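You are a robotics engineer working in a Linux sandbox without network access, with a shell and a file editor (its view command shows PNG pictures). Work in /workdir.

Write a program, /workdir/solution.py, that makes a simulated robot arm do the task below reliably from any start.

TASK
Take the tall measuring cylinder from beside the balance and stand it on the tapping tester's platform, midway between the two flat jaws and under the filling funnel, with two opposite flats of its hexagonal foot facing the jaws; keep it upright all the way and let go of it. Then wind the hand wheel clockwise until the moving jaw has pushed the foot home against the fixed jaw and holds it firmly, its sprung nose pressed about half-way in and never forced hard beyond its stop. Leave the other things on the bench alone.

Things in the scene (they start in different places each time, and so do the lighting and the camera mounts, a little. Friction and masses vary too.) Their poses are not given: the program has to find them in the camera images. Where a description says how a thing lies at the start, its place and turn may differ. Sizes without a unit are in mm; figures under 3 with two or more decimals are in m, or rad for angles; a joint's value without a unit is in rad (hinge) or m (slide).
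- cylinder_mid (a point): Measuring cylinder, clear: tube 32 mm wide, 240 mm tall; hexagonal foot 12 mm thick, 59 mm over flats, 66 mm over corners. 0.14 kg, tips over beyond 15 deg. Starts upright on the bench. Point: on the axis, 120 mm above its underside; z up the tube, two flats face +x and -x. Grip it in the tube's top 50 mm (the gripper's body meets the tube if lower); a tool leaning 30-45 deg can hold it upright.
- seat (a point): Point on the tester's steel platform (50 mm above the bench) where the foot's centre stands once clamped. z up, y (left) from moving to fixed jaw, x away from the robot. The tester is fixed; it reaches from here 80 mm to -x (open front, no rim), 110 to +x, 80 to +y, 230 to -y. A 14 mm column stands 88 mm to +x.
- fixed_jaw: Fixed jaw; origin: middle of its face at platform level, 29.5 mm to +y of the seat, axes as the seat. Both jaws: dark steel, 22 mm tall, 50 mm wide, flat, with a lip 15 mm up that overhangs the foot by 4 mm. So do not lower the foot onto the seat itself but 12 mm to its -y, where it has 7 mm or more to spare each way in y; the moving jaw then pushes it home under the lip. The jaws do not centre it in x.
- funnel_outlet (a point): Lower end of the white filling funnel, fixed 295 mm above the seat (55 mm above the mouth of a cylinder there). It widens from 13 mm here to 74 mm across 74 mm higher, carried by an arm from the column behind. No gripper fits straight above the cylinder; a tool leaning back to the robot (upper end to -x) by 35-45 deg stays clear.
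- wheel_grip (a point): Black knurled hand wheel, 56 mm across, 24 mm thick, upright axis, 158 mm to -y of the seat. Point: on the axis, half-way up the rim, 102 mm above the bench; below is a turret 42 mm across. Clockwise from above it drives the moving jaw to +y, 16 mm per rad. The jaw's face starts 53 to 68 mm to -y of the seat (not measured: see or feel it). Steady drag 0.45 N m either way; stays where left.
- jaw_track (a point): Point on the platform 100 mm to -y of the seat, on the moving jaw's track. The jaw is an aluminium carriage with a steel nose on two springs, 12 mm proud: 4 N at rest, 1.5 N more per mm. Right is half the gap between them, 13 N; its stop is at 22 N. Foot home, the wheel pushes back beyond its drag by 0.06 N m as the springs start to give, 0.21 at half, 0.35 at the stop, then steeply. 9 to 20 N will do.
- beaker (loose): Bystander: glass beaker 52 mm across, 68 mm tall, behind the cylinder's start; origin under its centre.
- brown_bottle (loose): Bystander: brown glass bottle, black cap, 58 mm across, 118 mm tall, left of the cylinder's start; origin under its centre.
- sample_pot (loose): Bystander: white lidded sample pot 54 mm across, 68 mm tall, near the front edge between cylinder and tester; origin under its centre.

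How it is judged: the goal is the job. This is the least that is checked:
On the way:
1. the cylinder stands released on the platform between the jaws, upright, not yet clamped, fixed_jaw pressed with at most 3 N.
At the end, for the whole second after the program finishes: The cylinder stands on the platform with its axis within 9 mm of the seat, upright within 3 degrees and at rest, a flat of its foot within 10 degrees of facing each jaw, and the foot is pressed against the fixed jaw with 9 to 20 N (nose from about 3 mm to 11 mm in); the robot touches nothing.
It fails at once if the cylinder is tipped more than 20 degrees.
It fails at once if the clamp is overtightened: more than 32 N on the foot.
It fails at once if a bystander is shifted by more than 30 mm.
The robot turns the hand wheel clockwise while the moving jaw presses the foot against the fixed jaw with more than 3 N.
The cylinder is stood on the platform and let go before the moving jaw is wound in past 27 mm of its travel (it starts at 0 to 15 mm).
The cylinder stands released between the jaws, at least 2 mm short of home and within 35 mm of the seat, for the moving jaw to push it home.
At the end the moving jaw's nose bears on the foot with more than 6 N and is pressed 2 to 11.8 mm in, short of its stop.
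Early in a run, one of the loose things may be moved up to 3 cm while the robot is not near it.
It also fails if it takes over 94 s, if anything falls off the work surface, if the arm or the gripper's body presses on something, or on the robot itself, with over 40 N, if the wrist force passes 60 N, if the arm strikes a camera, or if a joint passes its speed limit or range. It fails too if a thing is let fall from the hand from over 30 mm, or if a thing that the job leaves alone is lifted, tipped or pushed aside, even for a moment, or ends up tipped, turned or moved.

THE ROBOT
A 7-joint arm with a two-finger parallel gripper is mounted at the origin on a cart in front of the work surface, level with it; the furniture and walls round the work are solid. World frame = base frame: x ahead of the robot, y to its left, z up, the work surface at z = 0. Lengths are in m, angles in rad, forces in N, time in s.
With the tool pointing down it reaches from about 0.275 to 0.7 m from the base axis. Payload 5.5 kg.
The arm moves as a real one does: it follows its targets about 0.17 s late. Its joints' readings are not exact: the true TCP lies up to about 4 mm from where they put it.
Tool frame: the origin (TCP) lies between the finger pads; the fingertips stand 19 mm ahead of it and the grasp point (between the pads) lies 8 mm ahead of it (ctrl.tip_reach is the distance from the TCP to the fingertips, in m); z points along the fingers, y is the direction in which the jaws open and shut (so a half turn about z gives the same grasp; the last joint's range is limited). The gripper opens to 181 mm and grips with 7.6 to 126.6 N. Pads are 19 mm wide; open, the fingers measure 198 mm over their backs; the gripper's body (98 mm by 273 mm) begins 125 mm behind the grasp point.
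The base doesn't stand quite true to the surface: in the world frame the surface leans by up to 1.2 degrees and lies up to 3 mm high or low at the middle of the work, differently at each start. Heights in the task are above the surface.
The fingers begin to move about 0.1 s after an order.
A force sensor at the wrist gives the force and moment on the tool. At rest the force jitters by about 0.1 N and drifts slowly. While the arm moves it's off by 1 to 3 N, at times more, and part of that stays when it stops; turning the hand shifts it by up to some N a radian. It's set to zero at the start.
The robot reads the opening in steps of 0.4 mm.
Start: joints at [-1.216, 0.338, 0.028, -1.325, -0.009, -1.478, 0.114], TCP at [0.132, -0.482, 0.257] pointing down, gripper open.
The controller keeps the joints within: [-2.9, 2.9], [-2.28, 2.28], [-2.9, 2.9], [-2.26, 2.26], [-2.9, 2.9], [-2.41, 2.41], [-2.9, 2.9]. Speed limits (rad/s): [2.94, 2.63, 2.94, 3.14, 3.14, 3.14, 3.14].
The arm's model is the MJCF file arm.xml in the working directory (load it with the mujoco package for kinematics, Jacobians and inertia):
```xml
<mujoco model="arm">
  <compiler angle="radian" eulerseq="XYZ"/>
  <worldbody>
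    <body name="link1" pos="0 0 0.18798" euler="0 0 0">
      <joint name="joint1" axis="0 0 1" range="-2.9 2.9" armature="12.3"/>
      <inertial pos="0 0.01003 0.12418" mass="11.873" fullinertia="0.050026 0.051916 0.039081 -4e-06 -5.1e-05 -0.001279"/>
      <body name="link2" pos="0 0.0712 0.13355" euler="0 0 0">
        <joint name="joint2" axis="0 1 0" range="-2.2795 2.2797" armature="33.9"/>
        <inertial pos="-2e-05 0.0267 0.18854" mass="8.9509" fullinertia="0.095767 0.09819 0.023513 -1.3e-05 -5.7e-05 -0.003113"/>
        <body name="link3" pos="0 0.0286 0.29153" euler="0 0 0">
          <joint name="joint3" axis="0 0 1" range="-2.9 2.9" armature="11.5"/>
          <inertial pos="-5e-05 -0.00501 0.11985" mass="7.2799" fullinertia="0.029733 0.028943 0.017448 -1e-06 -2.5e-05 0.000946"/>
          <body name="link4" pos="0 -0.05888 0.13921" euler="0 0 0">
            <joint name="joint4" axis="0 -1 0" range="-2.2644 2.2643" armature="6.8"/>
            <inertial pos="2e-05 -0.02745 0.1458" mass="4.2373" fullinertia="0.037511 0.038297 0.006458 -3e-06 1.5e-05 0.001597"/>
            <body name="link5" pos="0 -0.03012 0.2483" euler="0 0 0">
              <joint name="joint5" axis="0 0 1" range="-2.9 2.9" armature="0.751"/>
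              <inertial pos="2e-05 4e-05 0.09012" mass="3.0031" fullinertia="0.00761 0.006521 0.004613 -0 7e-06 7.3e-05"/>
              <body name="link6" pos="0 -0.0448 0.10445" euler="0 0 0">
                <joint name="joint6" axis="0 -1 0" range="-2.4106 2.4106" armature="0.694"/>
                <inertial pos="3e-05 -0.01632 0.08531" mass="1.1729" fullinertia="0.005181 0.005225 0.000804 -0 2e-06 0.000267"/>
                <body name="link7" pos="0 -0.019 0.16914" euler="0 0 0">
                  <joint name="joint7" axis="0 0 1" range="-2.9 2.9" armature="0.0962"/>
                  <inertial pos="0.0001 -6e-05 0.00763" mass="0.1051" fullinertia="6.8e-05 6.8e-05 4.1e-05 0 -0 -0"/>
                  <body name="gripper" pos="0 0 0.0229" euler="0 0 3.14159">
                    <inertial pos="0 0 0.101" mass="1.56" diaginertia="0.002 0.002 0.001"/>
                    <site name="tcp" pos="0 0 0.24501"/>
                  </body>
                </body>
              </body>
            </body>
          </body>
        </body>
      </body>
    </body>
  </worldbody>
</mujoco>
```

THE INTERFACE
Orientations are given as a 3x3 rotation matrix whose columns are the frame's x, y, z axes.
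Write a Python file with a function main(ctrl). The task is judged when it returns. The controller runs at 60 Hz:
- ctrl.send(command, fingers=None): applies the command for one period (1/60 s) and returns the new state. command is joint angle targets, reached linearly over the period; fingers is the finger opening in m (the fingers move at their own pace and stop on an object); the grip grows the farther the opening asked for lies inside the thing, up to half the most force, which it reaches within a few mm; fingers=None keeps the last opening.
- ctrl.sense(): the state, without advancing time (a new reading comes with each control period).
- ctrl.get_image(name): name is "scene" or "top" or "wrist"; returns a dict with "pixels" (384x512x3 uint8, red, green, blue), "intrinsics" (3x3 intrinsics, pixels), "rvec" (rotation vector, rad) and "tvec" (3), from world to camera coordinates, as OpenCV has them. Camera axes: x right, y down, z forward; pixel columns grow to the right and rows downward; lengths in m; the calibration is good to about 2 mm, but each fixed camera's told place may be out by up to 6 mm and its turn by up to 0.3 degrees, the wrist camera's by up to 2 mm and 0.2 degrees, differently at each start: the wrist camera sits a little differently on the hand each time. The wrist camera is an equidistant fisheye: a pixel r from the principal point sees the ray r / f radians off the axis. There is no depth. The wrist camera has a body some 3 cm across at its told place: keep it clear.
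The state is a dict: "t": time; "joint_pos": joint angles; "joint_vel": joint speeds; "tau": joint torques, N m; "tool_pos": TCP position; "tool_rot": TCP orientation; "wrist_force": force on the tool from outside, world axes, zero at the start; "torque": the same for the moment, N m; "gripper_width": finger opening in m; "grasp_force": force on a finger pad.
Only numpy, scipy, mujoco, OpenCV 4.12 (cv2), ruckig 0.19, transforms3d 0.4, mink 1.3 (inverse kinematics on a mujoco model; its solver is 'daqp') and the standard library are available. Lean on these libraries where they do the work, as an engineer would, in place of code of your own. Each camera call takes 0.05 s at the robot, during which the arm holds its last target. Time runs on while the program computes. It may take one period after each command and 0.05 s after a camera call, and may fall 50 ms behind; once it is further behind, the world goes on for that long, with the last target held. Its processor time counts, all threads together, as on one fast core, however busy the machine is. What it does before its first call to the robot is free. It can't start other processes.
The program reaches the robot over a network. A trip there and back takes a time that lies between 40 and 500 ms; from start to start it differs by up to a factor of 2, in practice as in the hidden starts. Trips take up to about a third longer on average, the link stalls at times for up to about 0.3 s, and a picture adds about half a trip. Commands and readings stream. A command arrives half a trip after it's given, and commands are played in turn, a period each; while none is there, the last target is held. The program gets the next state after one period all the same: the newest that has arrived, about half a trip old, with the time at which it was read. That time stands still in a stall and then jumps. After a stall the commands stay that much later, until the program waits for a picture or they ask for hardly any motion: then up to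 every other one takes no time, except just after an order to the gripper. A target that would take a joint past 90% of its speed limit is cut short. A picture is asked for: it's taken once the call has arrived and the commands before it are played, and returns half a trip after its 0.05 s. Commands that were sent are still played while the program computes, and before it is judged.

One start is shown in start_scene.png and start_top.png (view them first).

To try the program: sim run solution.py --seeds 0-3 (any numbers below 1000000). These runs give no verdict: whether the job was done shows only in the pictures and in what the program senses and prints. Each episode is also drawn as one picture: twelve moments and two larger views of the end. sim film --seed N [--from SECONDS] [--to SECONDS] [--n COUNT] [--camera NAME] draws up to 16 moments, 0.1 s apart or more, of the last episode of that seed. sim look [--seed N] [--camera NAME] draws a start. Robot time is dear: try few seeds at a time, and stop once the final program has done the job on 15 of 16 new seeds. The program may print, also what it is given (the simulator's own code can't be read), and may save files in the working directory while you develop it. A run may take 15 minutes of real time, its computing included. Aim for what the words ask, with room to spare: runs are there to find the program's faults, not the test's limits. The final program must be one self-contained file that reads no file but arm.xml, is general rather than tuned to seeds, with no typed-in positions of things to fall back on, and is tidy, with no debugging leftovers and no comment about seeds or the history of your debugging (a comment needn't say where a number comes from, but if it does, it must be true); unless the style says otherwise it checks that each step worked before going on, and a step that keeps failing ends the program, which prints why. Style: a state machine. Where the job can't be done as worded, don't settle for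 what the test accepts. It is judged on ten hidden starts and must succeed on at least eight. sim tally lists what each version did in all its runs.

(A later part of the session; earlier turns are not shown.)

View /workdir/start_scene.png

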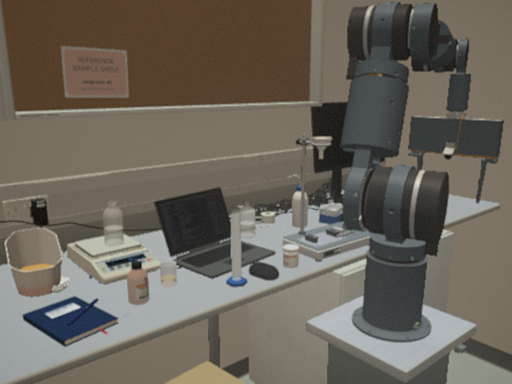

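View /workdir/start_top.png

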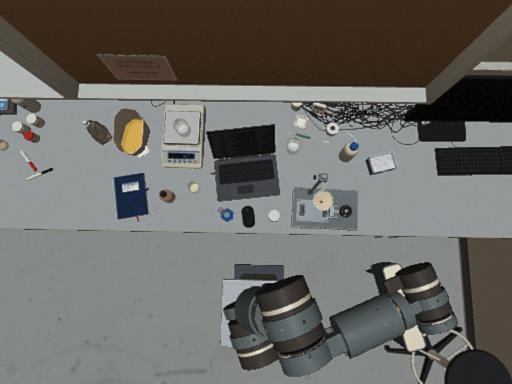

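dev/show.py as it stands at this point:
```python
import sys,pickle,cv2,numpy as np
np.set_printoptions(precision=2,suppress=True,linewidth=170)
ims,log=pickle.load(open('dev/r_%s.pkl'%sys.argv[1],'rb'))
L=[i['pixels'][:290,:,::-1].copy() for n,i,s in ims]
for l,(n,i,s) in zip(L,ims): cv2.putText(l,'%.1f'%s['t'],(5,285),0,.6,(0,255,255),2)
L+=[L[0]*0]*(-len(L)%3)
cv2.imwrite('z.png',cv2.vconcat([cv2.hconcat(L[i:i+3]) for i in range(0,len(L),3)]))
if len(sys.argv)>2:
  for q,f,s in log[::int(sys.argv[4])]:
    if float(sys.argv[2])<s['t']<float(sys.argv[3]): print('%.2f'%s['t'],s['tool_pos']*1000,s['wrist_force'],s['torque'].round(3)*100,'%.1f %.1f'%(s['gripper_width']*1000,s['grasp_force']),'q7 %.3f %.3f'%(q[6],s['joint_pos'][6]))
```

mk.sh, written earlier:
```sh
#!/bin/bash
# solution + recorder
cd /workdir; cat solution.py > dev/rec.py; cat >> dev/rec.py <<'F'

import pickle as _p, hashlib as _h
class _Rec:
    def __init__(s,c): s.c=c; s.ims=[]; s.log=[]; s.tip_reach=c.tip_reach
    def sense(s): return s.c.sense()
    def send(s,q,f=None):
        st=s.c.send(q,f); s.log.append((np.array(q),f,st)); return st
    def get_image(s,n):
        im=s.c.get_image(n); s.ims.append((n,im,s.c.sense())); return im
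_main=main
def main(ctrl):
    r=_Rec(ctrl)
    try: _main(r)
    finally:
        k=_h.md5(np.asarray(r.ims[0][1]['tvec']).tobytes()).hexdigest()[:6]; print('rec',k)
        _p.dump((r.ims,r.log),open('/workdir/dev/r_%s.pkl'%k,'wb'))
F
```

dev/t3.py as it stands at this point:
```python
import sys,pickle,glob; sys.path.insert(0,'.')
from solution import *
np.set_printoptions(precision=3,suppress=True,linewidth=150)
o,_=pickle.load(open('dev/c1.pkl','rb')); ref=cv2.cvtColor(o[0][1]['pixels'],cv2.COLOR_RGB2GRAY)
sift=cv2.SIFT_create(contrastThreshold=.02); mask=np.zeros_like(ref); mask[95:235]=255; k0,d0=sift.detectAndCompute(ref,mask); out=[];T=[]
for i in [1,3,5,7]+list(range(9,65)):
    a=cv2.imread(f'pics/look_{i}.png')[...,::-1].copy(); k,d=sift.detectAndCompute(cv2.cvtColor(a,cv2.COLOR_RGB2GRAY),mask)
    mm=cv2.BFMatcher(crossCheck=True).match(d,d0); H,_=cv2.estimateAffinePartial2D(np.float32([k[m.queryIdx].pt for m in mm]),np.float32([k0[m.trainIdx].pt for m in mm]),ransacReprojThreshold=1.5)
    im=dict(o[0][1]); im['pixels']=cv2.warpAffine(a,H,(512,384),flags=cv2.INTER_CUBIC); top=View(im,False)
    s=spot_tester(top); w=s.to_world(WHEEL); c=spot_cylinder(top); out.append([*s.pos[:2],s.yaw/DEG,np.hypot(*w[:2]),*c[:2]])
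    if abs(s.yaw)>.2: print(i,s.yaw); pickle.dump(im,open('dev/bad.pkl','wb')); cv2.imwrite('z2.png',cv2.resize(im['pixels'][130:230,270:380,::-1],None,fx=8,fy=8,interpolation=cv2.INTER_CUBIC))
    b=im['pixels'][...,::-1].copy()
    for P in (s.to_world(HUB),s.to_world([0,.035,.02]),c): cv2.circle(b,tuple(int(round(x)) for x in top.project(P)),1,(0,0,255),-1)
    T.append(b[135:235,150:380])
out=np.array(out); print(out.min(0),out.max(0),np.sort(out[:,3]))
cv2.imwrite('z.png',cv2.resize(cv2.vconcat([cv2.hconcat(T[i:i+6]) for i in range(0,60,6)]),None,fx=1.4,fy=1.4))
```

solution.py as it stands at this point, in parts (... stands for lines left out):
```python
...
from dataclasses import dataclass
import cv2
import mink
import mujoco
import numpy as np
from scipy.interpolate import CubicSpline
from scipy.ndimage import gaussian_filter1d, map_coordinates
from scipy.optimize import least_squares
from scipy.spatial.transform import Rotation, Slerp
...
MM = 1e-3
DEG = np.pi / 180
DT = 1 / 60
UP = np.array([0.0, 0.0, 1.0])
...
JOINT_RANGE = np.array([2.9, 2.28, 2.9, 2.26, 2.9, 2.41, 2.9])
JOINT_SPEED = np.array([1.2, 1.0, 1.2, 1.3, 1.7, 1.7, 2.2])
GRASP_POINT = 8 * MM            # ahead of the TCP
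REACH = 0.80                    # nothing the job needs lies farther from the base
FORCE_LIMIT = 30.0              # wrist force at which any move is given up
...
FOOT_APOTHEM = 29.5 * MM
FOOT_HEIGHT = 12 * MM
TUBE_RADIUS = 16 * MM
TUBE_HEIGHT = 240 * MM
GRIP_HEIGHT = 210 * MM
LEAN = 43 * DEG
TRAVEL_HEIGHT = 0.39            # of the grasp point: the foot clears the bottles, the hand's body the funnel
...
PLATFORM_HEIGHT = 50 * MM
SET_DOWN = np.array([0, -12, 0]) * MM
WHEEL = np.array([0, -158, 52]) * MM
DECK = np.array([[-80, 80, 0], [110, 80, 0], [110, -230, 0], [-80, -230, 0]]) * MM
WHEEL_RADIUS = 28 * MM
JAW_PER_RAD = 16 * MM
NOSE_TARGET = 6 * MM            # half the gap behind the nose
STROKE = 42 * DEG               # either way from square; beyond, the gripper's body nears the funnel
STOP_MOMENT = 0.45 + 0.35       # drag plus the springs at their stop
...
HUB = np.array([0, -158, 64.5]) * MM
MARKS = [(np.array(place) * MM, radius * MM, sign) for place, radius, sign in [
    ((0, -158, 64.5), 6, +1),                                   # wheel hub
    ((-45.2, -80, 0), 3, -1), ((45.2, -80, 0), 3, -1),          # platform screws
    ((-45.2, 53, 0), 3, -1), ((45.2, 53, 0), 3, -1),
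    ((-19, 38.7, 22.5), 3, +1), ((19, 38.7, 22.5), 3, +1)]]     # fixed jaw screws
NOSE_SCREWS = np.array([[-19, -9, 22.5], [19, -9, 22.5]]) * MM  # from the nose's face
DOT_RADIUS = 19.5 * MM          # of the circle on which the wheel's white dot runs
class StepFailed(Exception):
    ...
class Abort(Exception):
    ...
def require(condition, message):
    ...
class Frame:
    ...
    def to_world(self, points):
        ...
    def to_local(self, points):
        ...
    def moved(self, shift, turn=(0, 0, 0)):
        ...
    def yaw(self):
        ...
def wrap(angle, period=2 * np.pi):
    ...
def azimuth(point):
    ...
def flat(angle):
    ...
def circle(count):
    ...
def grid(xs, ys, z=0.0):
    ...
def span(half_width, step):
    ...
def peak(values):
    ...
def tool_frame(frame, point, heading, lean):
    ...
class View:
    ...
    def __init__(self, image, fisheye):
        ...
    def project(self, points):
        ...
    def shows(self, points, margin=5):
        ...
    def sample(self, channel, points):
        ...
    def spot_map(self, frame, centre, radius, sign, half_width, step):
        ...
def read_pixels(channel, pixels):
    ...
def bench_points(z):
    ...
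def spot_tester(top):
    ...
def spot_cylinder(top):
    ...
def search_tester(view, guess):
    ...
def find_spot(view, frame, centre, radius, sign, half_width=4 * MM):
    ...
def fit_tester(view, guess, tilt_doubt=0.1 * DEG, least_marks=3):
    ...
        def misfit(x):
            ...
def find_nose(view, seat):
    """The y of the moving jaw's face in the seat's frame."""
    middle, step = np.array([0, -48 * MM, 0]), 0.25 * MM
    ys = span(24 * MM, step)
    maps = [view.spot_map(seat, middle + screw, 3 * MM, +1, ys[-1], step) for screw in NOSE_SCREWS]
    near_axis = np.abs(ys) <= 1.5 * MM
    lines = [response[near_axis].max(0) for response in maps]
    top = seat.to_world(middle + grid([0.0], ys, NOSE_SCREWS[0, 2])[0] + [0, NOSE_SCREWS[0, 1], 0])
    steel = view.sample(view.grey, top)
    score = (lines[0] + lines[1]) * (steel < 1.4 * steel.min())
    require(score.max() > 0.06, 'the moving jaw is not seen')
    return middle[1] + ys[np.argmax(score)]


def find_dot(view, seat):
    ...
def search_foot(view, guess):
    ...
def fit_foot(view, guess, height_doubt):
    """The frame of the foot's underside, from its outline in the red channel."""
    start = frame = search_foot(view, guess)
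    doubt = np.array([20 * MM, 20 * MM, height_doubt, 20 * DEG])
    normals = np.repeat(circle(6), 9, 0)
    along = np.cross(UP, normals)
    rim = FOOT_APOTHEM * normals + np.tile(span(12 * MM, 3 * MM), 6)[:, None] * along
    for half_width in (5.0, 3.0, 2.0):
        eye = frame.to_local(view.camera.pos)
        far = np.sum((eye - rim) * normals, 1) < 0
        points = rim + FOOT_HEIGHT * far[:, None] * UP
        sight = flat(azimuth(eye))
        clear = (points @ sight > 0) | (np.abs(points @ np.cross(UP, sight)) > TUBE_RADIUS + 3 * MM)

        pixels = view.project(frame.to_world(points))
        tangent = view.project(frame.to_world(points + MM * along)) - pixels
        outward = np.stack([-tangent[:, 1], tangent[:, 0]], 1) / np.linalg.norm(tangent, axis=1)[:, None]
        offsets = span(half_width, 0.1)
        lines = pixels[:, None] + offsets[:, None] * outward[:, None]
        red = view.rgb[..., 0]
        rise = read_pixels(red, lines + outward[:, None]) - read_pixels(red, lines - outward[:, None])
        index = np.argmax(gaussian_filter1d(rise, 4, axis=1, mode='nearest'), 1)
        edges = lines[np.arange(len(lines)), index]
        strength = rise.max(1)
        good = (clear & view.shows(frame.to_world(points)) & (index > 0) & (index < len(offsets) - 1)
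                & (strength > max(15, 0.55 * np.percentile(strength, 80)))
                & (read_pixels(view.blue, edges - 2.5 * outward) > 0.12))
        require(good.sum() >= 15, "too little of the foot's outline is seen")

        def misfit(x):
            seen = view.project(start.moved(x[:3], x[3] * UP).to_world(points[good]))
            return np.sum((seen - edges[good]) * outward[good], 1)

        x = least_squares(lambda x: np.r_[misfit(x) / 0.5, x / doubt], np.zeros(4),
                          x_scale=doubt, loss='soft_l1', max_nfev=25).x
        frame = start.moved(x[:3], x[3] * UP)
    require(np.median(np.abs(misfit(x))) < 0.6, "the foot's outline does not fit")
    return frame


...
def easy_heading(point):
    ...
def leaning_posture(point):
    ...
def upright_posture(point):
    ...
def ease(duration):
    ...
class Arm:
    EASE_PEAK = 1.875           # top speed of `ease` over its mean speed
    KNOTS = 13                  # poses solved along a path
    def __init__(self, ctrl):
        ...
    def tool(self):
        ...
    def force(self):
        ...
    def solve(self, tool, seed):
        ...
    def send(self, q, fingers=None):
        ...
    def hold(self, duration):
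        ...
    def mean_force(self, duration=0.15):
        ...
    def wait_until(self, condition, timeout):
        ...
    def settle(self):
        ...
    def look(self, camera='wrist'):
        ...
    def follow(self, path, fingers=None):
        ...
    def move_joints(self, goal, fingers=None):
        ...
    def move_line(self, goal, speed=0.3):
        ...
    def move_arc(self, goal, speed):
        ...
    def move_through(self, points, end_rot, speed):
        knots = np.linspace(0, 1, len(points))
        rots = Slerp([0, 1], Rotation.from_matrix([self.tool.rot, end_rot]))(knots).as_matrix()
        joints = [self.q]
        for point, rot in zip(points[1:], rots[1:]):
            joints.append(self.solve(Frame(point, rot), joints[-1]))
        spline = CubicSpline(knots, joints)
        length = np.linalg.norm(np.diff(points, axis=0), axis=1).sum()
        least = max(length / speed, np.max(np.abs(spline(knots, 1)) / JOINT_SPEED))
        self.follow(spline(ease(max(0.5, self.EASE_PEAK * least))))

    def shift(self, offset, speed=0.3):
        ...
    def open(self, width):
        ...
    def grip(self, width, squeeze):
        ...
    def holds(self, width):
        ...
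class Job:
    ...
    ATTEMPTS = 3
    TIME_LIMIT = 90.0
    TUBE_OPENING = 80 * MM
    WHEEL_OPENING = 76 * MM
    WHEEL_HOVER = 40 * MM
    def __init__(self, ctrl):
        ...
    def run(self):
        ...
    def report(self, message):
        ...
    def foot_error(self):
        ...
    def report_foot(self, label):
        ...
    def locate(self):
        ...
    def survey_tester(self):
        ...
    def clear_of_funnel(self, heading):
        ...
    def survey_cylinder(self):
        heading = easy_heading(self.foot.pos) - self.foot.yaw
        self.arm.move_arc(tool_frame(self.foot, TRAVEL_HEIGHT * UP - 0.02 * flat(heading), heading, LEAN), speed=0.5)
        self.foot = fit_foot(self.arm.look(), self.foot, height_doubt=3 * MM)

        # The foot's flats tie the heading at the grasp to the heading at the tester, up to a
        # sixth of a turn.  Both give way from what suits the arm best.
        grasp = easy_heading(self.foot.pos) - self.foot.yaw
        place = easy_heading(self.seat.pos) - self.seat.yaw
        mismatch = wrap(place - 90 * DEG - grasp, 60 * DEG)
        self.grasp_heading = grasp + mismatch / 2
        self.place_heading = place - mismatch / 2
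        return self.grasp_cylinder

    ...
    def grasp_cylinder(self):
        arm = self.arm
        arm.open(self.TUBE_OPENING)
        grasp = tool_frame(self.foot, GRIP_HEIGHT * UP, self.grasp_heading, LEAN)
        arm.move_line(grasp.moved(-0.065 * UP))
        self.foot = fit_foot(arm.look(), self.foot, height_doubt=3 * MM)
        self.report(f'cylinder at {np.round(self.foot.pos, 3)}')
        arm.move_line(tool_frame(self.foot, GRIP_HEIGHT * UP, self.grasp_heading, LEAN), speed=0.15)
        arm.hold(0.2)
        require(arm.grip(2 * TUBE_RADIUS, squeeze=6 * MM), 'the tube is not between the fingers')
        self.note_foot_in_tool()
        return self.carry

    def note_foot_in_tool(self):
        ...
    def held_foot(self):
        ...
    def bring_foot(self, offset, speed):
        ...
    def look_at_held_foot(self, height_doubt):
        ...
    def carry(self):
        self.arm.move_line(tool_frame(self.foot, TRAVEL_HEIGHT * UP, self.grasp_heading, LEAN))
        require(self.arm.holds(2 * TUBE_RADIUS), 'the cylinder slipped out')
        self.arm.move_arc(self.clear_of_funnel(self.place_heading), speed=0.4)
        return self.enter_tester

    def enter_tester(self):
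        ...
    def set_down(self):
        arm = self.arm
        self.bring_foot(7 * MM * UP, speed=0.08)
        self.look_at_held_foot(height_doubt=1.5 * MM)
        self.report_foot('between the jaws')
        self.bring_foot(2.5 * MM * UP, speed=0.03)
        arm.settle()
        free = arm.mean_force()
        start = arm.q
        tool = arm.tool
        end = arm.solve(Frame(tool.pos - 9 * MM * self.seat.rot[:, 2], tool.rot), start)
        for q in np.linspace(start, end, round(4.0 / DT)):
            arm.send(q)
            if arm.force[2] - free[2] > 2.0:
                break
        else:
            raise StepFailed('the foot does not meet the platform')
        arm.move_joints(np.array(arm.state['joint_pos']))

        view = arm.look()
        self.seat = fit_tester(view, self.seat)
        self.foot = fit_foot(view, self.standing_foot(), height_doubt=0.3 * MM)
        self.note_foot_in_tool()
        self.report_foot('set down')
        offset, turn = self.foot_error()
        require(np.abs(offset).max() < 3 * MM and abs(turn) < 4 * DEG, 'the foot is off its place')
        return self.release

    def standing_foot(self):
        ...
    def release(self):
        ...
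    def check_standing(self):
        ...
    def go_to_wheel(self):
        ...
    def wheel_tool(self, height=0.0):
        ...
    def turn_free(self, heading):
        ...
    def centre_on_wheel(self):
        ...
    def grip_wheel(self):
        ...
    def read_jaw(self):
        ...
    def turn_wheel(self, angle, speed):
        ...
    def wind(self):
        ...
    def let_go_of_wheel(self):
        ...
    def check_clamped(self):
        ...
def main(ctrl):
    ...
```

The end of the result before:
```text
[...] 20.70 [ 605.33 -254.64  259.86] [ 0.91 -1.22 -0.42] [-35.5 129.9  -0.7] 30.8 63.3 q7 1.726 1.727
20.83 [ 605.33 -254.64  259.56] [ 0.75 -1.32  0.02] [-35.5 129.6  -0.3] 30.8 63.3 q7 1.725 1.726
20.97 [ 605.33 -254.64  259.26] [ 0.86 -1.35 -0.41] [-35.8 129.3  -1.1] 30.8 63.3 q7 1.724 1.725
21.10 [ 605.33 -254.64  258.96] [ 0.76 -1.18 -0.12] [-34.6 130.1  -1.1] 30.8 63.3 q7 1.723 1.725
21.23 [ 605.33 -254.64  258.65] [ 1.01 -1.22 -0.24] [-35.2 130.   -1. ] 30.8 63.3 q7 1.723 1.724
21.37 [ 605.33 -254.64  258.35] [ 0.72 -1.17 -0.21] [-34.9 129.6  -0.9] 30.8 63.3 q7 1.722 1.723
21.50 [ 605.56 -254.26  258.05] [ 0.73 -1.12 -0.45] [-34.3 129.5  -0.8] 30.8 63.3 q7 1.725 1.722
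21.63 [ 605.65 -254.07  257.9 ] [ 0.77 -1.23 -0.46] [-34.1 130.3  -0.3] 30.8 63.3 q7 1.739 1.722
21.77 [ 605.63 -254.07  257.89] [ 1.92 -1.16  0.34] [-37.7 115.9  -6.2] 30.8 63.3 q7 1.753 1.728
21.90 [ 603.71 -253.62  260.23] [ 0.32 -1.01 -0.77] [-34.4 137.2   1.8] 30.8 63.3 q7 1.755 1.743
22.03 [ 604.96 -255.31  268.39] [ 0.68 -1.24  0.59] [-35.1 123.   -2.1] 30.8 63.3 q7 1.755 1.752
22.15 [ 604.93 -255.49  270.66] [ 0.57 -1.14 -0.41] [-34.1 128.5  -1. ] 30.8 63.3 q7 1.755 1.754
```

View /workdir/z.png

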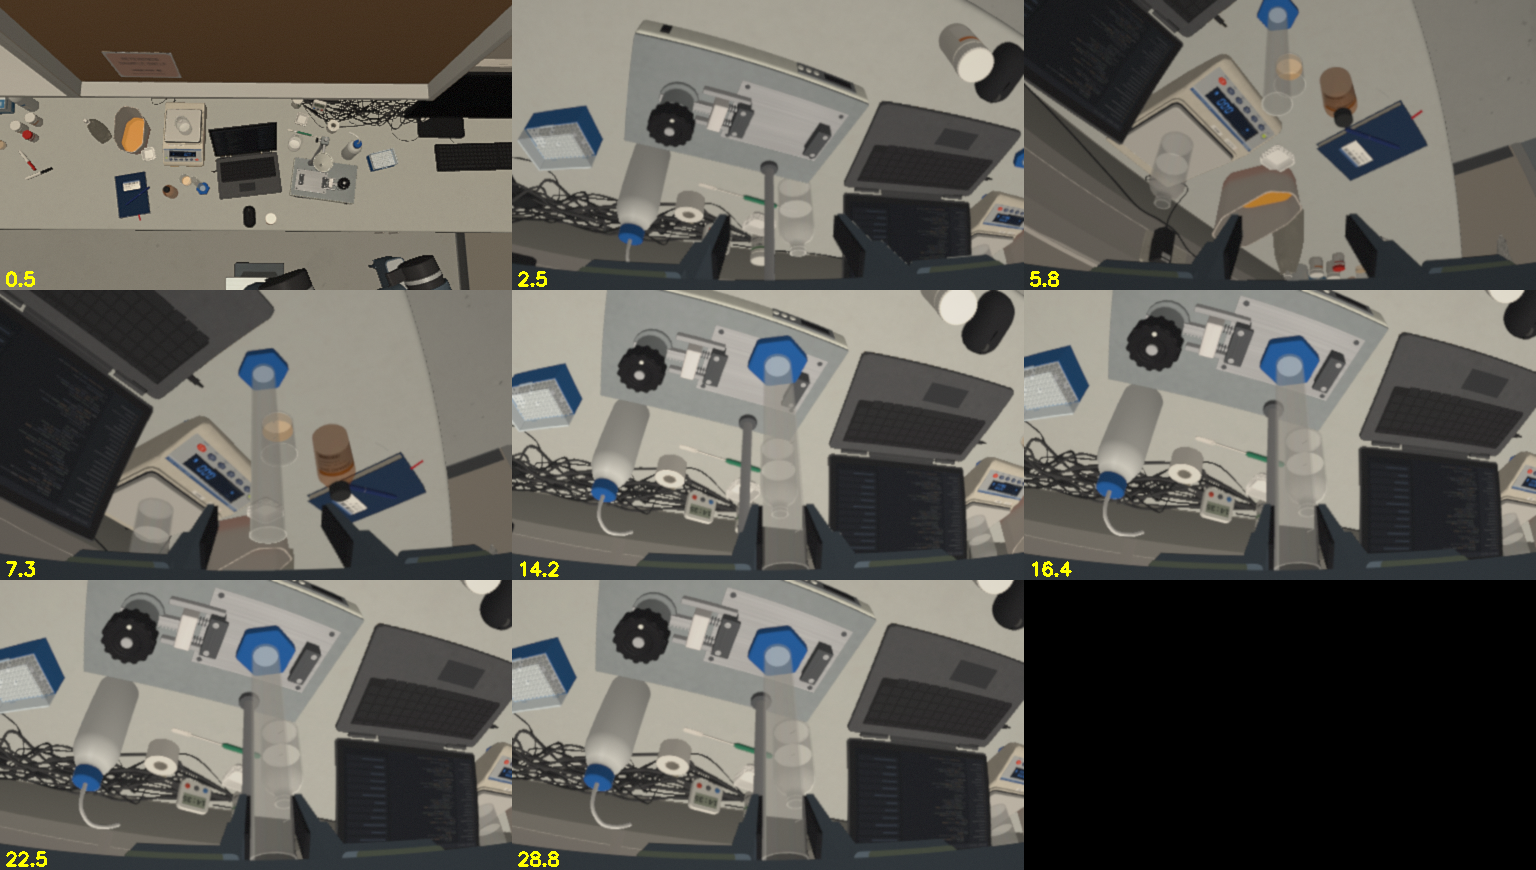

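```bash
cd /workdir; cat > dev/t4.py <<'E'
import sys,pickle; sys.path.insert(0,'.')
import solution as S
from solution import *
np.set_printoptions(precision=1,suppress=True,linewidth=150)
o,_=pickle.load(open('dev/c1.pkl','rb')); ims,log=pickle.load(open('dev/r_4badaa.pkl','rb'))
for gam in (1,2.2):
  for ap in (.0295,.0286):
    S.FOOT_APOTHEM=ap; print(gam,ap)
    for im in (o[10][1],o[11][1],ims[2][1],ims[3][1]):
        v=View(im,True); v.rgb=(v.rgb/160)**gam*160
        r=[fit_foot(v,Frame(np.array([.585,.265,z]),np.eye(3)),d).pos*1000 for z,d in((0,.1),(0,1e-5),(-.008,1e-5))]; print(*r)
v=View(ims[3][1],True); f=fit_foot(v,Frame(np.array([.585,.265,0]),np.eye(3)),1e-5)
P=f.to_world(grid(span(.045,.0001),span(.045,.0001),.012)); u=v.project(P).astype(np.float32)
cv2.imwrite('z.png',cv2.remap(ims[3][1]['pixels'][...,::-1].copy(),u[...,0],u[...,1],cv2.INTER_CUBIC))
print(ims[3][1]['pixels'][82,232:245],ims[3][1]['pixels'][82,283:295])
E
python dev/t4.py
```

View /workdir/z.png

```text
1 0.0295
[591.  270.7  -7.5] [588.  265.9  -0. ] [591.1 271.   -8. ]
[589.6 269.6  -5.6] [587.5 266.   -0. ] [590.5 271.1  -8. ]
[588.5 267.5  -9.4] [586.  263.3  -0. ] [588.2 266.9  -8. ]
[589.2 269.1  -6.4] [587.2 265.5  -0. ] [589.8 270.1  -8. ]
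1 0.0286
[586.3 263.1   3.4] [587.6 265.3   0. ] [590.6 270.6  -8. ]
Traceback (most recent call last):
  File "/workdir/dev/t4.py", line 11, in <module>
    r=[fit_foot(v,Frame(np.array([.585,.265,z]),np.eye(3)),d).pos*1000 for z,d in((0,.1),(0,1e-5),(-.008,1e-5))]; print(*r)
       ~~~~~~~~^^^^^^^^^^^^^^^^^^^^^^^^^^^^^^^^^^^^^^^^^^^^^^
  File "/workdir/solution.py", line 345, in fit_foot
    require(np.median(np.abs(misfit(x))) < 0.6, "the foot's outline does not fit")
    ~~~~~~~^^^^^^^^^^^^^^^^^^^^^^^^^^^^^^^^^^^^^^^^^^^^^^^^^^^^^^^^^^^^^^^^^^^^^^^
  File "/workdir/solution.py", line 75, in require
    raise StepFailed(message)
solution.StepFailed: the foot's outline does not fit
```

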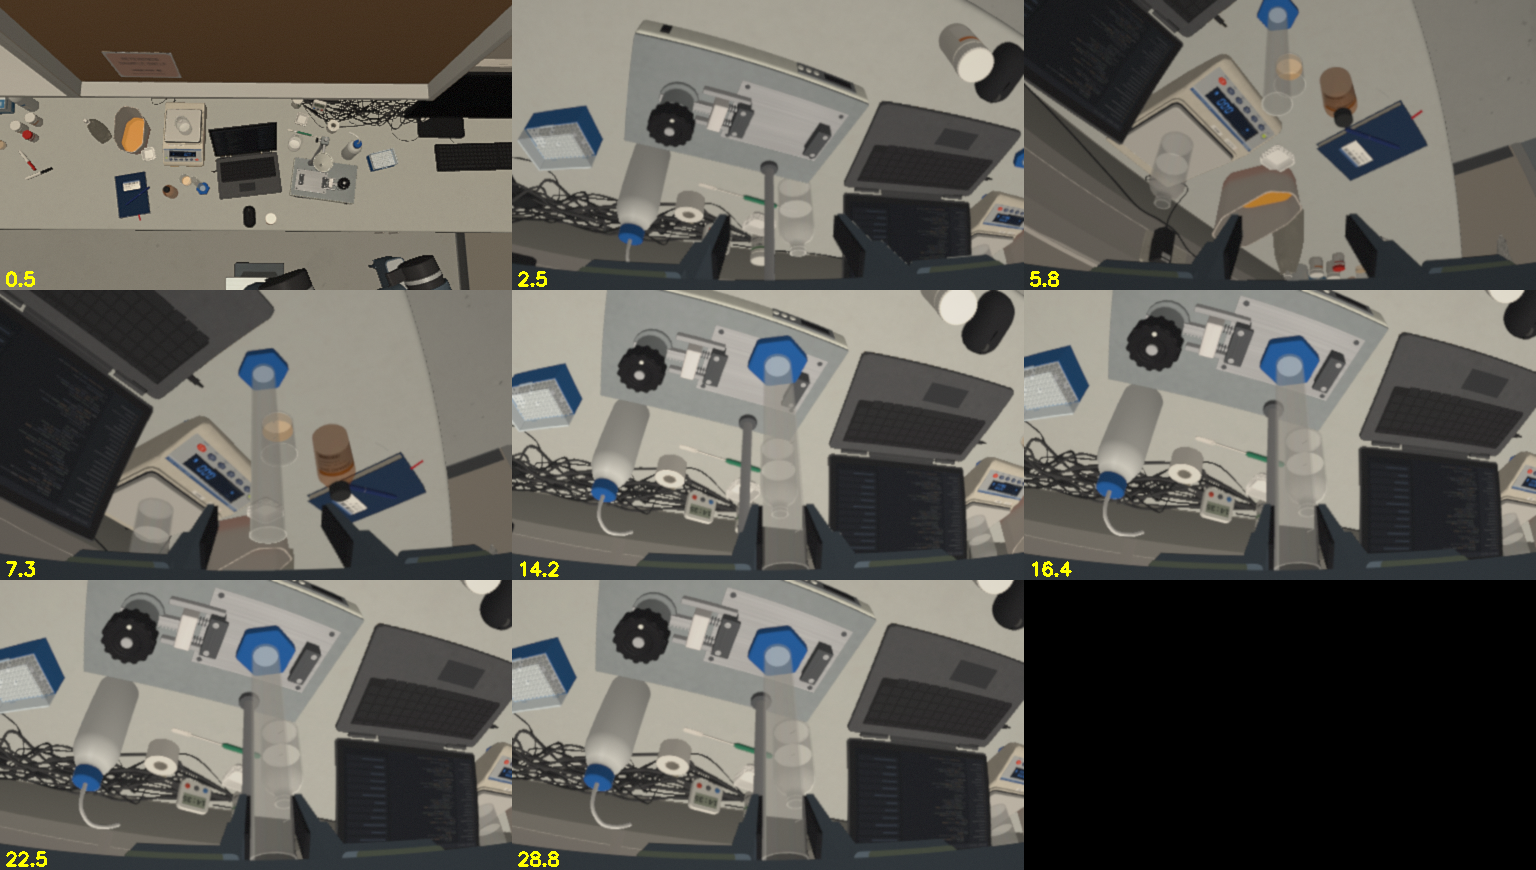

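```bash
cd /workdir; sed -i 's/^o,_=pickle/S.require=lambda *a:None\no,_=pickle/' dev/t4.py; python dev/t4.py
```

View /workdir/z.png

```text
1 0.0295
[591.  270.7  -7.5] [588.  265.9  -0. ] [591.1 271.   -8. ]
[589.6 269.6  -5.6] [587.5 266.   -0. ] [590.5 271.1  -8. ]
[588.5 267.5  -9.4] [586.  263.3  -0. ] [588.2 266.9  -8. ]
[589.2 269.1  -6.4] [587.2 265.5  -0. ] [589.8 270.1  -8. ]
1 0.0286
[586.3 263.1   3.4] [587.6 265.3   0. ] [590.6 270.6  -8. ]
[585.6 262.8   4.1] [587.2 265.5   0. ] [589.9 270.6  -8. ]
[585.2 261.8   5.4] [586.5 264.2   0. ] [588.7 267.8  -8. ]
[585.5 262.5   4.2] [586.8 265.    0. ] [589.3 269.5  -8. ]
2.2 0.0295
[587.2 264.6   1.1] [587.6 265.4   0. ] [590.8 270.6  -8. ]
[586.6 264.5   1.5] [587.2 265.5   0. ] [590.  270.6  -8. ]
[585.9 263.    2.4] [586.5 264.    0. ] [588.6 267.5  -8. ]
[586.5 264.3   1.3] [586.9 265.    0. ] [589.4 269.6  -8. ]
2.2 0.0286
[582.7 257.3  11.6] [587.1 264.8   0. ] [590.  269.9  -8. ]
[582.8 258.   10.9] [586.6 265.    0. ] [588.7 270.1  -8. ]
[582.5 257.3  17.2] [587. 265.   0.] [589.  268.7  -8. ]
[582.9 258.   11.4] [586.5 264.5   0. ] [588.3 269.1  -8. ]
[[157 155 142]
 [158 155 141]
 [158 155 143]
 [157 155 142]
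 [155 152 140]
 [141 140 132]
 [ 91  96 107]
 [ 44  70 104]
 [ 30  71 118]
 [ 32  76 128]
 [ 33  78 131]
 [ 35  80 133]
 [ 33  79 132]] [[ 32  79 133]
 [ 33  78 132]
 [ 42  80 131]
 [ 77  98 132]
 [119 127 137]
 [148 147 141]
 [156 153 141]
 [157 153 140]
 [157 153 140]
 [157 153 142]
 [157 154 141]
 [157 153 141]]
```

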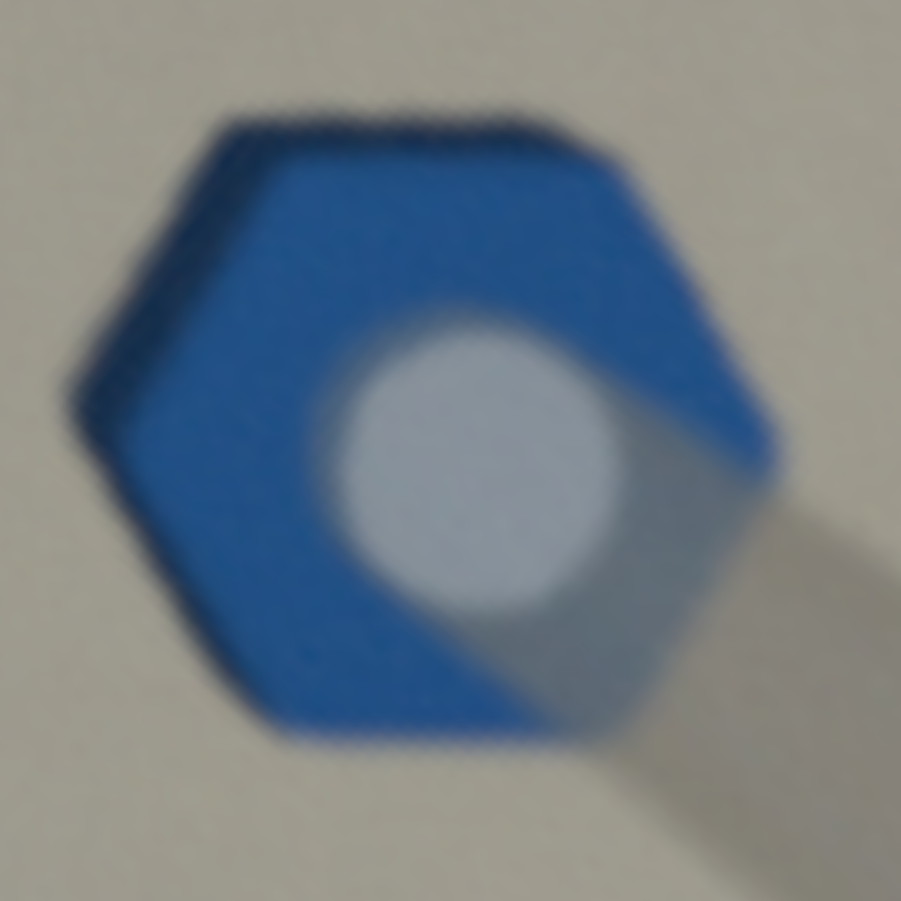

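```bash
cd /workdir; python - <<'E'
s=open('solution.py').read()
def rep(a,b):
    global s
    assert s.count(a)==1,a
    s=s.replace(a,b)
rep("        red = view.rgb[..., 0]\n","")
rep("    for half_width in (5.0, 3.0, 2.0):\n","    red = (view.rgb[..., 0] / 255) ** 2.2       # in linear light, blur does not shift an edge\n    for half_width in (5.0, 3.0, 2.0):\n")
rep("max(15, 0.55 *","max(0.02, 0.4 *")
rep("TRAVEL_HEIGHT * UP - 0.02 * flat(heading), heading, LEAN), speed=0.5)","TRAVEL_HEIGHT * UP - 0.02 * flat(heading), heading, 28 * DEG),\n                          speed=0.4)")
rep("ease(max(0.5, self.EASE_PEAK * least))","ease(max(0.8, self.EASE_PEAK * least))")
rep("self.grasp_heading, LEAN), speed=0.15)\n        arm.hold(0.2)","self.grasp_heading, LEAN), speed=0.1)\n        arm.hold(0.4)")
rep("TRAVEL_HEIGHT * UP, self.grasp_heading, LEAN))","TRAVEL_HEIGHT * UP, self.grasp_heading, LEAN), speed=0.22)")
rep("self.bring_foot(2.5 * MM * UP","self.bring_foot(3 * MM * UP")
rep("tool.pos - 9 * MM","tool.pos - 10 * MM")
open('solution.py','w').write(s)
E
dev/mk.sh; sim run dev/rec.py --seeds 0
```

```text
seed 0: ran (45.06 s, 0.48 s of it while the program computed)
  peaks (forces smoothed over 0.04 s; joint_speed as a share of its limit): {'wrist_N': 8.37, 'joint_speed': 0.69}
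  printed:
      2.5 s  seat at [ 0.613 -0.24   0.05 ], turned -7.8 deg
      8.1 s  cylinder at [0.587 0.264 0.001]
     16.4 s  before the jaws: foot at [-48.7 -11.3  34.3] mm from the seat, turned 0.2 deg
     18.9 s  between the jaws: foot at [  0.1 -12.3   7.8] mm from the seat, turned -0.1 deg
     24.9 s  set down: foot at [ -2.4 -13.   -0.4] mm from the seat, turned -0.5 deg
     26.7 s  released: foot at [ -2.4 -13.3  -0.3] mm from the seat, turned -0.4 deg
     34.6 s  centre_on_wheel failed: the moving jaw is not seen
     39.1 s  centre_on_wheel failed: the moving jaw is not seen
     43.6 s  centre_on_wheel failed: the moving jaw is not seen
     43.6 s  giving up
    rec 4badaa
seed 0 drawn, picture: /workdir/pics/film_4_0.png
1 run
```

```bash
cd /workdir; python dev/show.py 4badaa 19.5 26 8
```

View /workdir/z.png

```text
19.63 [ 605.26 -256.12  272.62] [ 0.74 -0.95 -0.3 ] [-34.4 130.2  -0.6] 31.1 63.3 q7 1.747 1.752
19.77 [ 604.55 -255.37  270.76] [ 0.72 -1.36 -0.31] [-34.7 133.   -1.3] 31.1 63.3 q7 1.747 1.749
19.90 [ 603.8  -254.71  269.43] [ 0.34 -1.32 -0.43] [-35.5 131.3  -0.3] 31.1 63.3 q7 1.747 1.748
20.03 [ 603.58 -254.53  269.1 ] [ 0.8  -1.38 -0.31] [-35.3 130.8  -1.2] 31.1 63.3 q7 1.747 1.747
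20.17 [ 603.42 -254.4   268.87] [ 0.74 -1.31 -0.27] [-34.2 130.3  -1.3] 31.1 63.3 q7 1.747 1.747
20.30 [ 603.34 -254.34  268.76] [ 0.75 -1.29 -0.15] [-35.3 130.6  -1.6] 31.1 63.3 q7 1.746 1.747
20.43 [ 603.24 -254.26  268.62] [ 0.87 -1.35 -0.26] [-36.2 129.9  -0.8] 31.1 63.3 q7 1.745 1.747
20.57 [ 603.31 -254.24  268.52] [ 0.94 -1.27 -0.29] [-34.3 128.1  -2.3] 31.1 63.3 q7 1.745 1.746
20.70 [ 603.4  -254.22  268.15] [ 0.92 -1.23 -0.5 ] [-35.7 130.6  -1. ] 31.1 63.3 q7 1.744 1.745
20.83 [ 603.35 -254.14  267.43] [ 0.69 -1.33  0.  ] [-35.2 130.7  -0.9] 31.1 63.3 q7 1.743 1.744
20.97 [ 603.36 -254.1   267.15] [ 0.77 -1.36 -0.35] [-36.2 129.9  -1.5] 31.1 63.3 q7 1.742 1.743
21.10 [ 603.39 -254.06  266.92] [ 0.73 -1.19 -0.12] [-34.7 130.4  -0.8] 31.1 63.3 q7 1.741 1.743
21.23 [ 603.4  -254.02  266.6 ] [ 0.99 -1.25 -0.24] [-35.1 130.5  -0.7] 31.1 63.3 q7 1.740 1.742
21.37 [ 603.42 -253.97  266.25] [ 0.68 -1.18 -0.17] [-35.9 131.6  -0.8] 31.1 63.3 q7 1.740 1.741
21.50 [ 603.38 -254.07  265.92] [ 0.7  -1.13 -0.32] [-35.5 130.2  -1. ] 31.1 63.3 q7 1.739 1.740
21.63 [ 603.2  -254.51  265.58] [ 0.81 -1.27 -0.41] [-34.2 130.   -1. ] 31.1 63.3 q7 1.738 1.739
21.77 [ 603.14 -254.65  265.25] [ 0.96 -0.94 -0.24] [-34.6 130.8  -0.9] 31.1 63.3 q7 1.737 1.738
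21.90 [ 603.14 -254.65  264.91] [ 0.72 -1.11 -0.23] [-34.5 130.5  -0.4] 31.1 63.3 q7 1.736 1.738
22.03 [ 603.15 -254.64  264.58] [ 0.79 -1.12 -0.07] [-34.9 130.2  -0.9] 31.1 63.3 q7 1.735 1.737
22.15 [ 603.16 -254.63  264.29] [ 0.6  -1.08 -0.37] [-34.5 129.3  -2. ] 31.1 63.3 q7 1.735 1.736
22.15 [ 603.16 -254.63  264.29] [ 0.6  -1.08 -0.37] [-34.5 129.3  -2. ] 31.1 63.3 q7 1.734 1.736
22.43 [ 603.15 -254.62  263.77] [ 0.86 -1.04 -0.09] [-34.8 130.8  -0.4] 31.1 63.3 q7 1.733 1.735
22.57 [ 603.19 -254.63  263.73] [ 0.8  -1.27 -0.1 ] [-35.2 129.9  -0.6] 31.1 63.3 q7 1.732 1.734
22.70 [ 603.17 -254.62  263.41] [ 0.72 -1.08 -0.3 ] [-35.8 131.6  -0.9] 31.1 63.3 q7 1.731 1.734
22.83 [ 603.21 -254.54  263.03] [ 0.93 -1.09 -0.2 ] [-35.5 131.1  -1.9] 31.1 63.3 q7 1.730 1.733
22.97 [ 603.52 -254.04  262.7 ] [ 0.61 -1.28 -0.37] [-34.4 129.   -0.2] 31.1 63.3 q7 1.730 1.732
23.10 [ 603.51 -254.05  262.37] [ 0.67 -1.11 -0.23] [-34.5 129.8  -1.8] 31.1 63.3 q7 1.729 1.731
23.23 [ 603.51 -254.06  262.04] [ 0.68 -1.29 -0.12] [-34.4 130.4  -0.9] 31.1 63.3 q7 1.728 1.730
23.37 [ 603.51 -254.06  261.71] [ 0.84 -1.14 -0.05] [-35.5 131.1  -1.1] 31.1 63.3 q7 1.727 1.730
23.50 [ 603.51 -254.05  261.37] [ 0.78 -1.11 -0.29] [-35.2 129.9  -0.4] 31.1 63.3 q7 1.726 1.729
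23.63 [ 603.51 -254.06  261.03] [ 0.79 -1.33 -0.26] [-35.6 130.2  -1.1] 31.1 63.3 q7 1.725 1.728
23.77 [ 603.6  -254.06  260.8 ] [ 0.84 -1.18  1.39] [-26.2 100.7  -1.9] 31.1 63.3 q7 1.725 1.727
23.90 [ 603.78 -254.08  260.75] [ 1.09 -0.99  4.13] [-6.5 51.6  1.7] 31.1 63.3 q7 1.725 1.726
24.03 [ 603.96 -254.1   260.69] [ 1.1  -1.06  7.58] [ 16.6 -13.3   3.3] 31.1 63.3 q7 1.725 1.726
24.06 [ 604.   -254.1   260.69] [ 1.21 -0.87  7.86] [ 19.6 -18.8   4.5] 31.1 63.3 q7 1.726 1.725
24.30 [ 604.14 -254.1   260.66] [ 1.37 -0.87  9.16] [ 28.3 -39.    5.4] 31.1 63.3 q7 1.727 1.725
24.43 [ 604.14 -254.1   260.66] [ 1.46 -0.82  9.15] [ 28.2 -38.4   5.3] 31.1 63.3 q7 1.727 1.725
24.57 [ 604.14 -254.1   260.66] [ 1.3  -0.76  9.11] [ 27.8 -38.5   5.4] 31.1 63.3 q7 1.727 1.725
24.70 [ 604.14 -254.1   260.66] [ 1.23 -0.79  9.01] [ 28.9 -38.5   6. ] 31.1 63.3 q7 1.727 1.725
24.97 [ 604.14 -254.1   260.66] [ 1.26 -0.69  9.32] [ 27.7 -38.    5.9] 31.1 63.3 q7 1.727 1.725
25.10 [ 604.14 -254.11  260.66] [ 1.34 -1.16  8.79] [ 17.1 -38.5   0.7] 31.5 18.4 q7 1.727 1.725
25.23 [ 604.08 -254.09  260.57] [ 1.03 -1.4   0.96] [-29.9 106.5  -1. ] 52.9 0.0 q7 1.727 1.725
25.37 [ 604.07 -254.1   260.57] [ 0.65 -1.27  0.85] [-30.1 109.3  -1.4] 76.9 0.0 q7 1.727 1.725
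25.50 [ 604.08 -254.1   260.57] [ 0.73 -1.18  0.81] [-30.5 108.9  -1.4] 79.9 0.0 q7 1.724 1.726
25.63 [ 603.88 -254.57  260.57] [ 0.93 -0.93  0.91] [-26.2 106.4   1.9] 79.9 0.0 q7 1.711 1.726
25.77 [ 596.67 -255.91  259.75] [ 2.07 -0.68  0.73] [-30.  105.6  -1.4] 79.9 0.0 q7 1.690 1.722
25.90 [ 578.81 -259.5   265.75] [ 1.35 -0.85  0.02] [-29.2 107.4  -0.6] 79.9 0.0 q7 1.669 1.704
```

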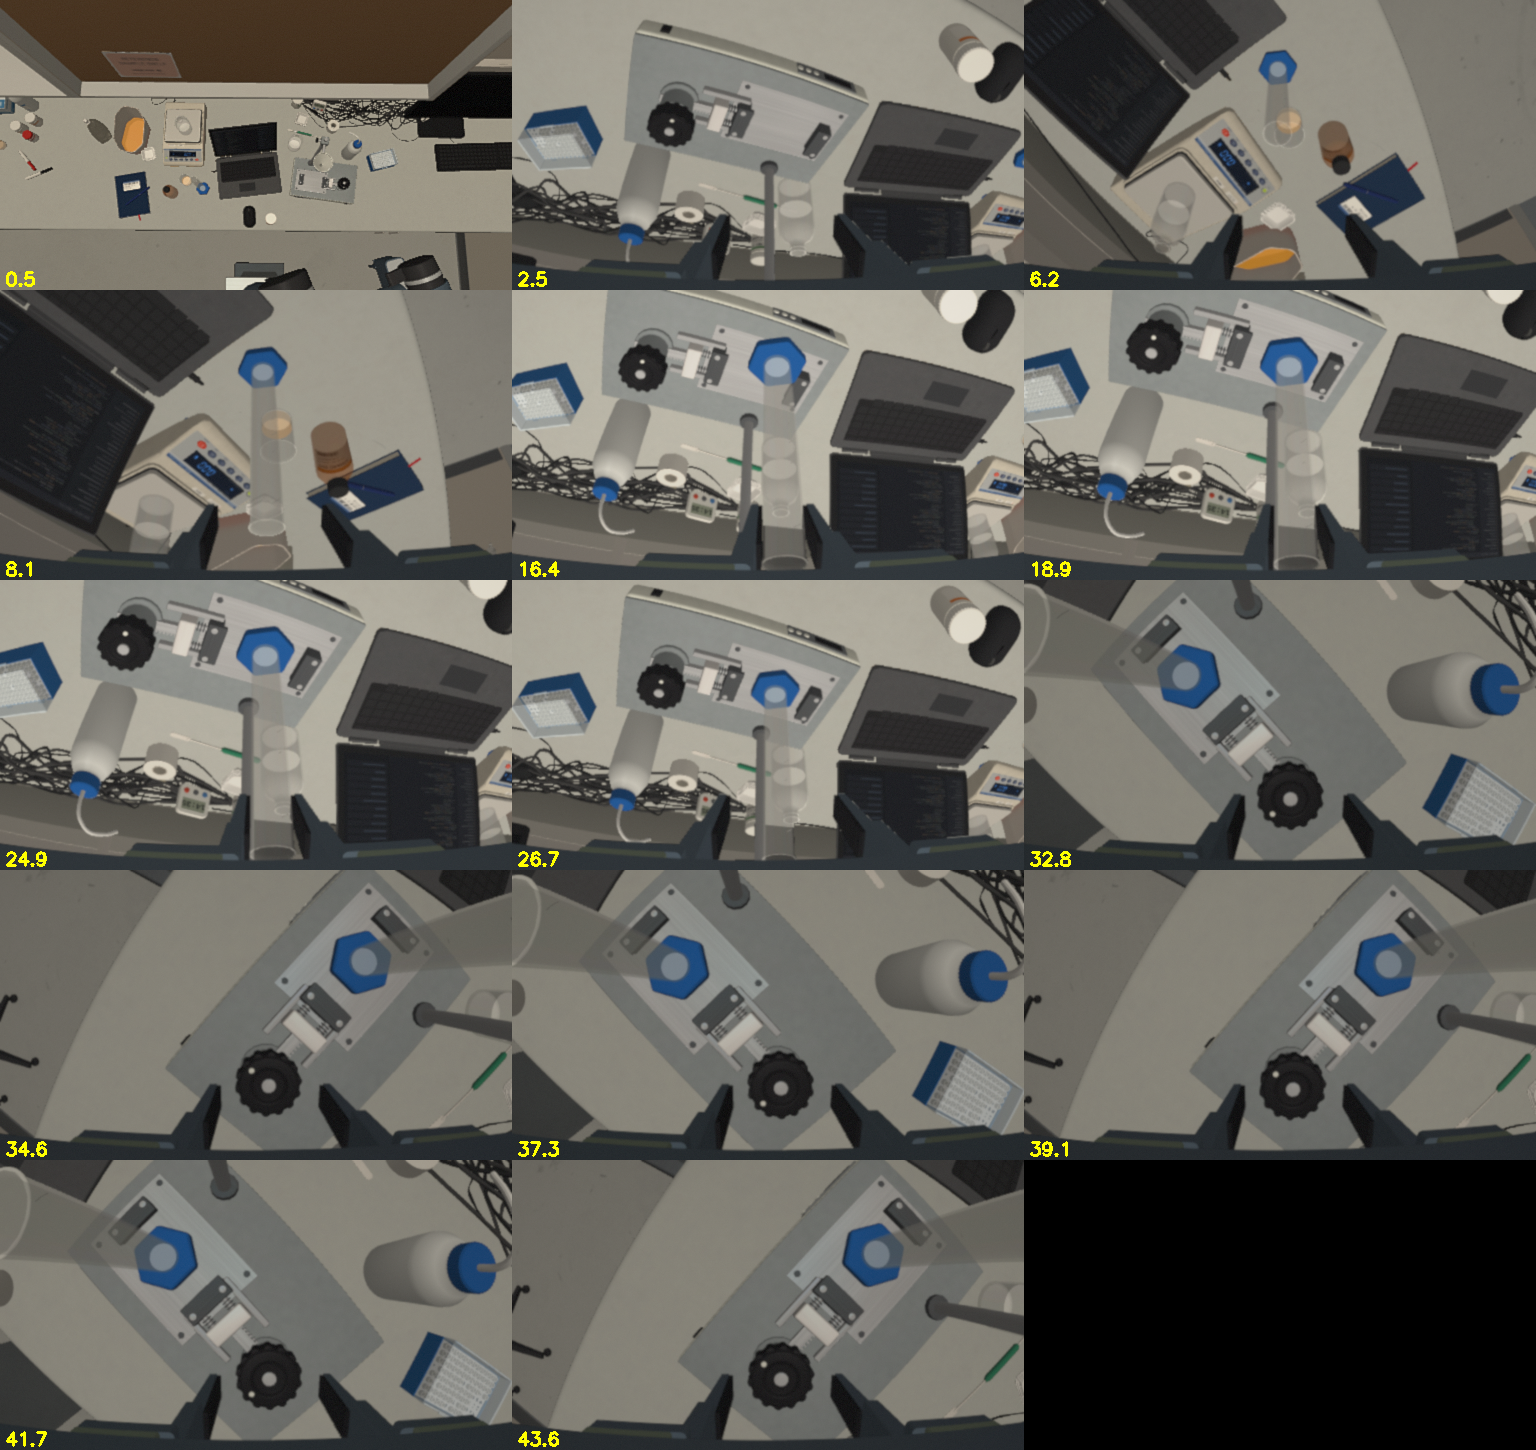

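```bash
cd /workdir; python - <<'E'
s=open('solution.py').read()
a=s.index("    top = seat.to_world(middle + grid"); b=s.index("    require(score.max() > 0.06")
s=s[:a]+'''    track = middle + grid([0.0], ys)[0]
    screws = view.sample(view.grey, seat.to_world(track + NOSE_SCREWS[:, None])).mean(0)
    steel = view.sample(view.grey, seat.to_world(track + NOSE_SCREWS.mean(0)))
    score = (lines[0] + lines[1]) * (steel < 0.85 * screws)
'''+s[b:]
open('solution.py','w').write(s)
E
cat > dev/t5.py <<'E'
import sys,pickle; sys.path.insert(0,'.')
from solution import *
np.set_printoptions(precision=1,suppress=True,linewidth=150)
ims,log=pickle.load(open('dev/r_4badaa.pkl','rb'))
s=spot_tester(View(ims[0][1],False))
for i in (1,4,5,6,7,8,9,10,11):
    v=View(ims[i][1],True); f=fit_tester(v,search_tester(v,s),.8*DEG if i==1 else .1*DEG); s=f
    print(i,f.pos*1000,Rotation.from_matrix(f.rot).as_euler('xyz',degrees=True),find_nose(v,f),sum(find_spot(v,f,*m) is not None for m in MARKS),end=' ')
    if i>=6: print(f.to_local(fit_foot(v,f.moved(SET_DOWN),.1).pos)*1000,f.to_local(fit_foot(v,f.moved(SET_DOWN),.0001).pos)*1000,end='')
    print()
E
python dev/t5.py
```

```text
1 [ 613. -240.   50.] [ 0.3 -0.3 -7.8] -0.06725 7 
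4 [ 612.6 -240.2   50.9] [ 0.3 -0.3 -8. ] -0.067 7 
5 [ 612.6 -240.1   50.7] [ 0.3 -0.3 -7.9] -0.067 7 
6 [ 612.8 -240.1   50.2] [ 0.3 -0.3 -7.9] -0.06675 7 [ -0.2 -12.   -4.5] [ -2.6 -13.1  -0. ]
7 [ 612.8 -240.1   50.4] [ 0.3 -0.3 -7.9] -0.067 7 [  1.5 -11.5  -5.8] [ -2.5 -13.4  -0. ]
8 [ 610.2 -237.4   49.7] [ 0.3 -0.2 -7.7] -0.06675 7 [ -2.5 -12.7  -2.6] [ -2.2 -13.2  -0. ]
9 [ 610.9 -237.6   48.8] [ 0.3 -0.2 -7.7] -0.067 7 [ -1.9 -12.5  -2.6] [ -2.3 -13.1  -0. ]
10 [ 610.1 -237.4   49.6] [ 0.3 -0.1 -7.6] -0.06675 7 [ -2.4 -12.8  -2. ] [ -2.2 -13.2  -0. ]
11 [ 611.  -237.6   49. ] [ 0.2 -0.1 -7.7] -0.067 7 [ -2.  -12.7  -2.5] [ -2.4 -13.2  -0. ]
```

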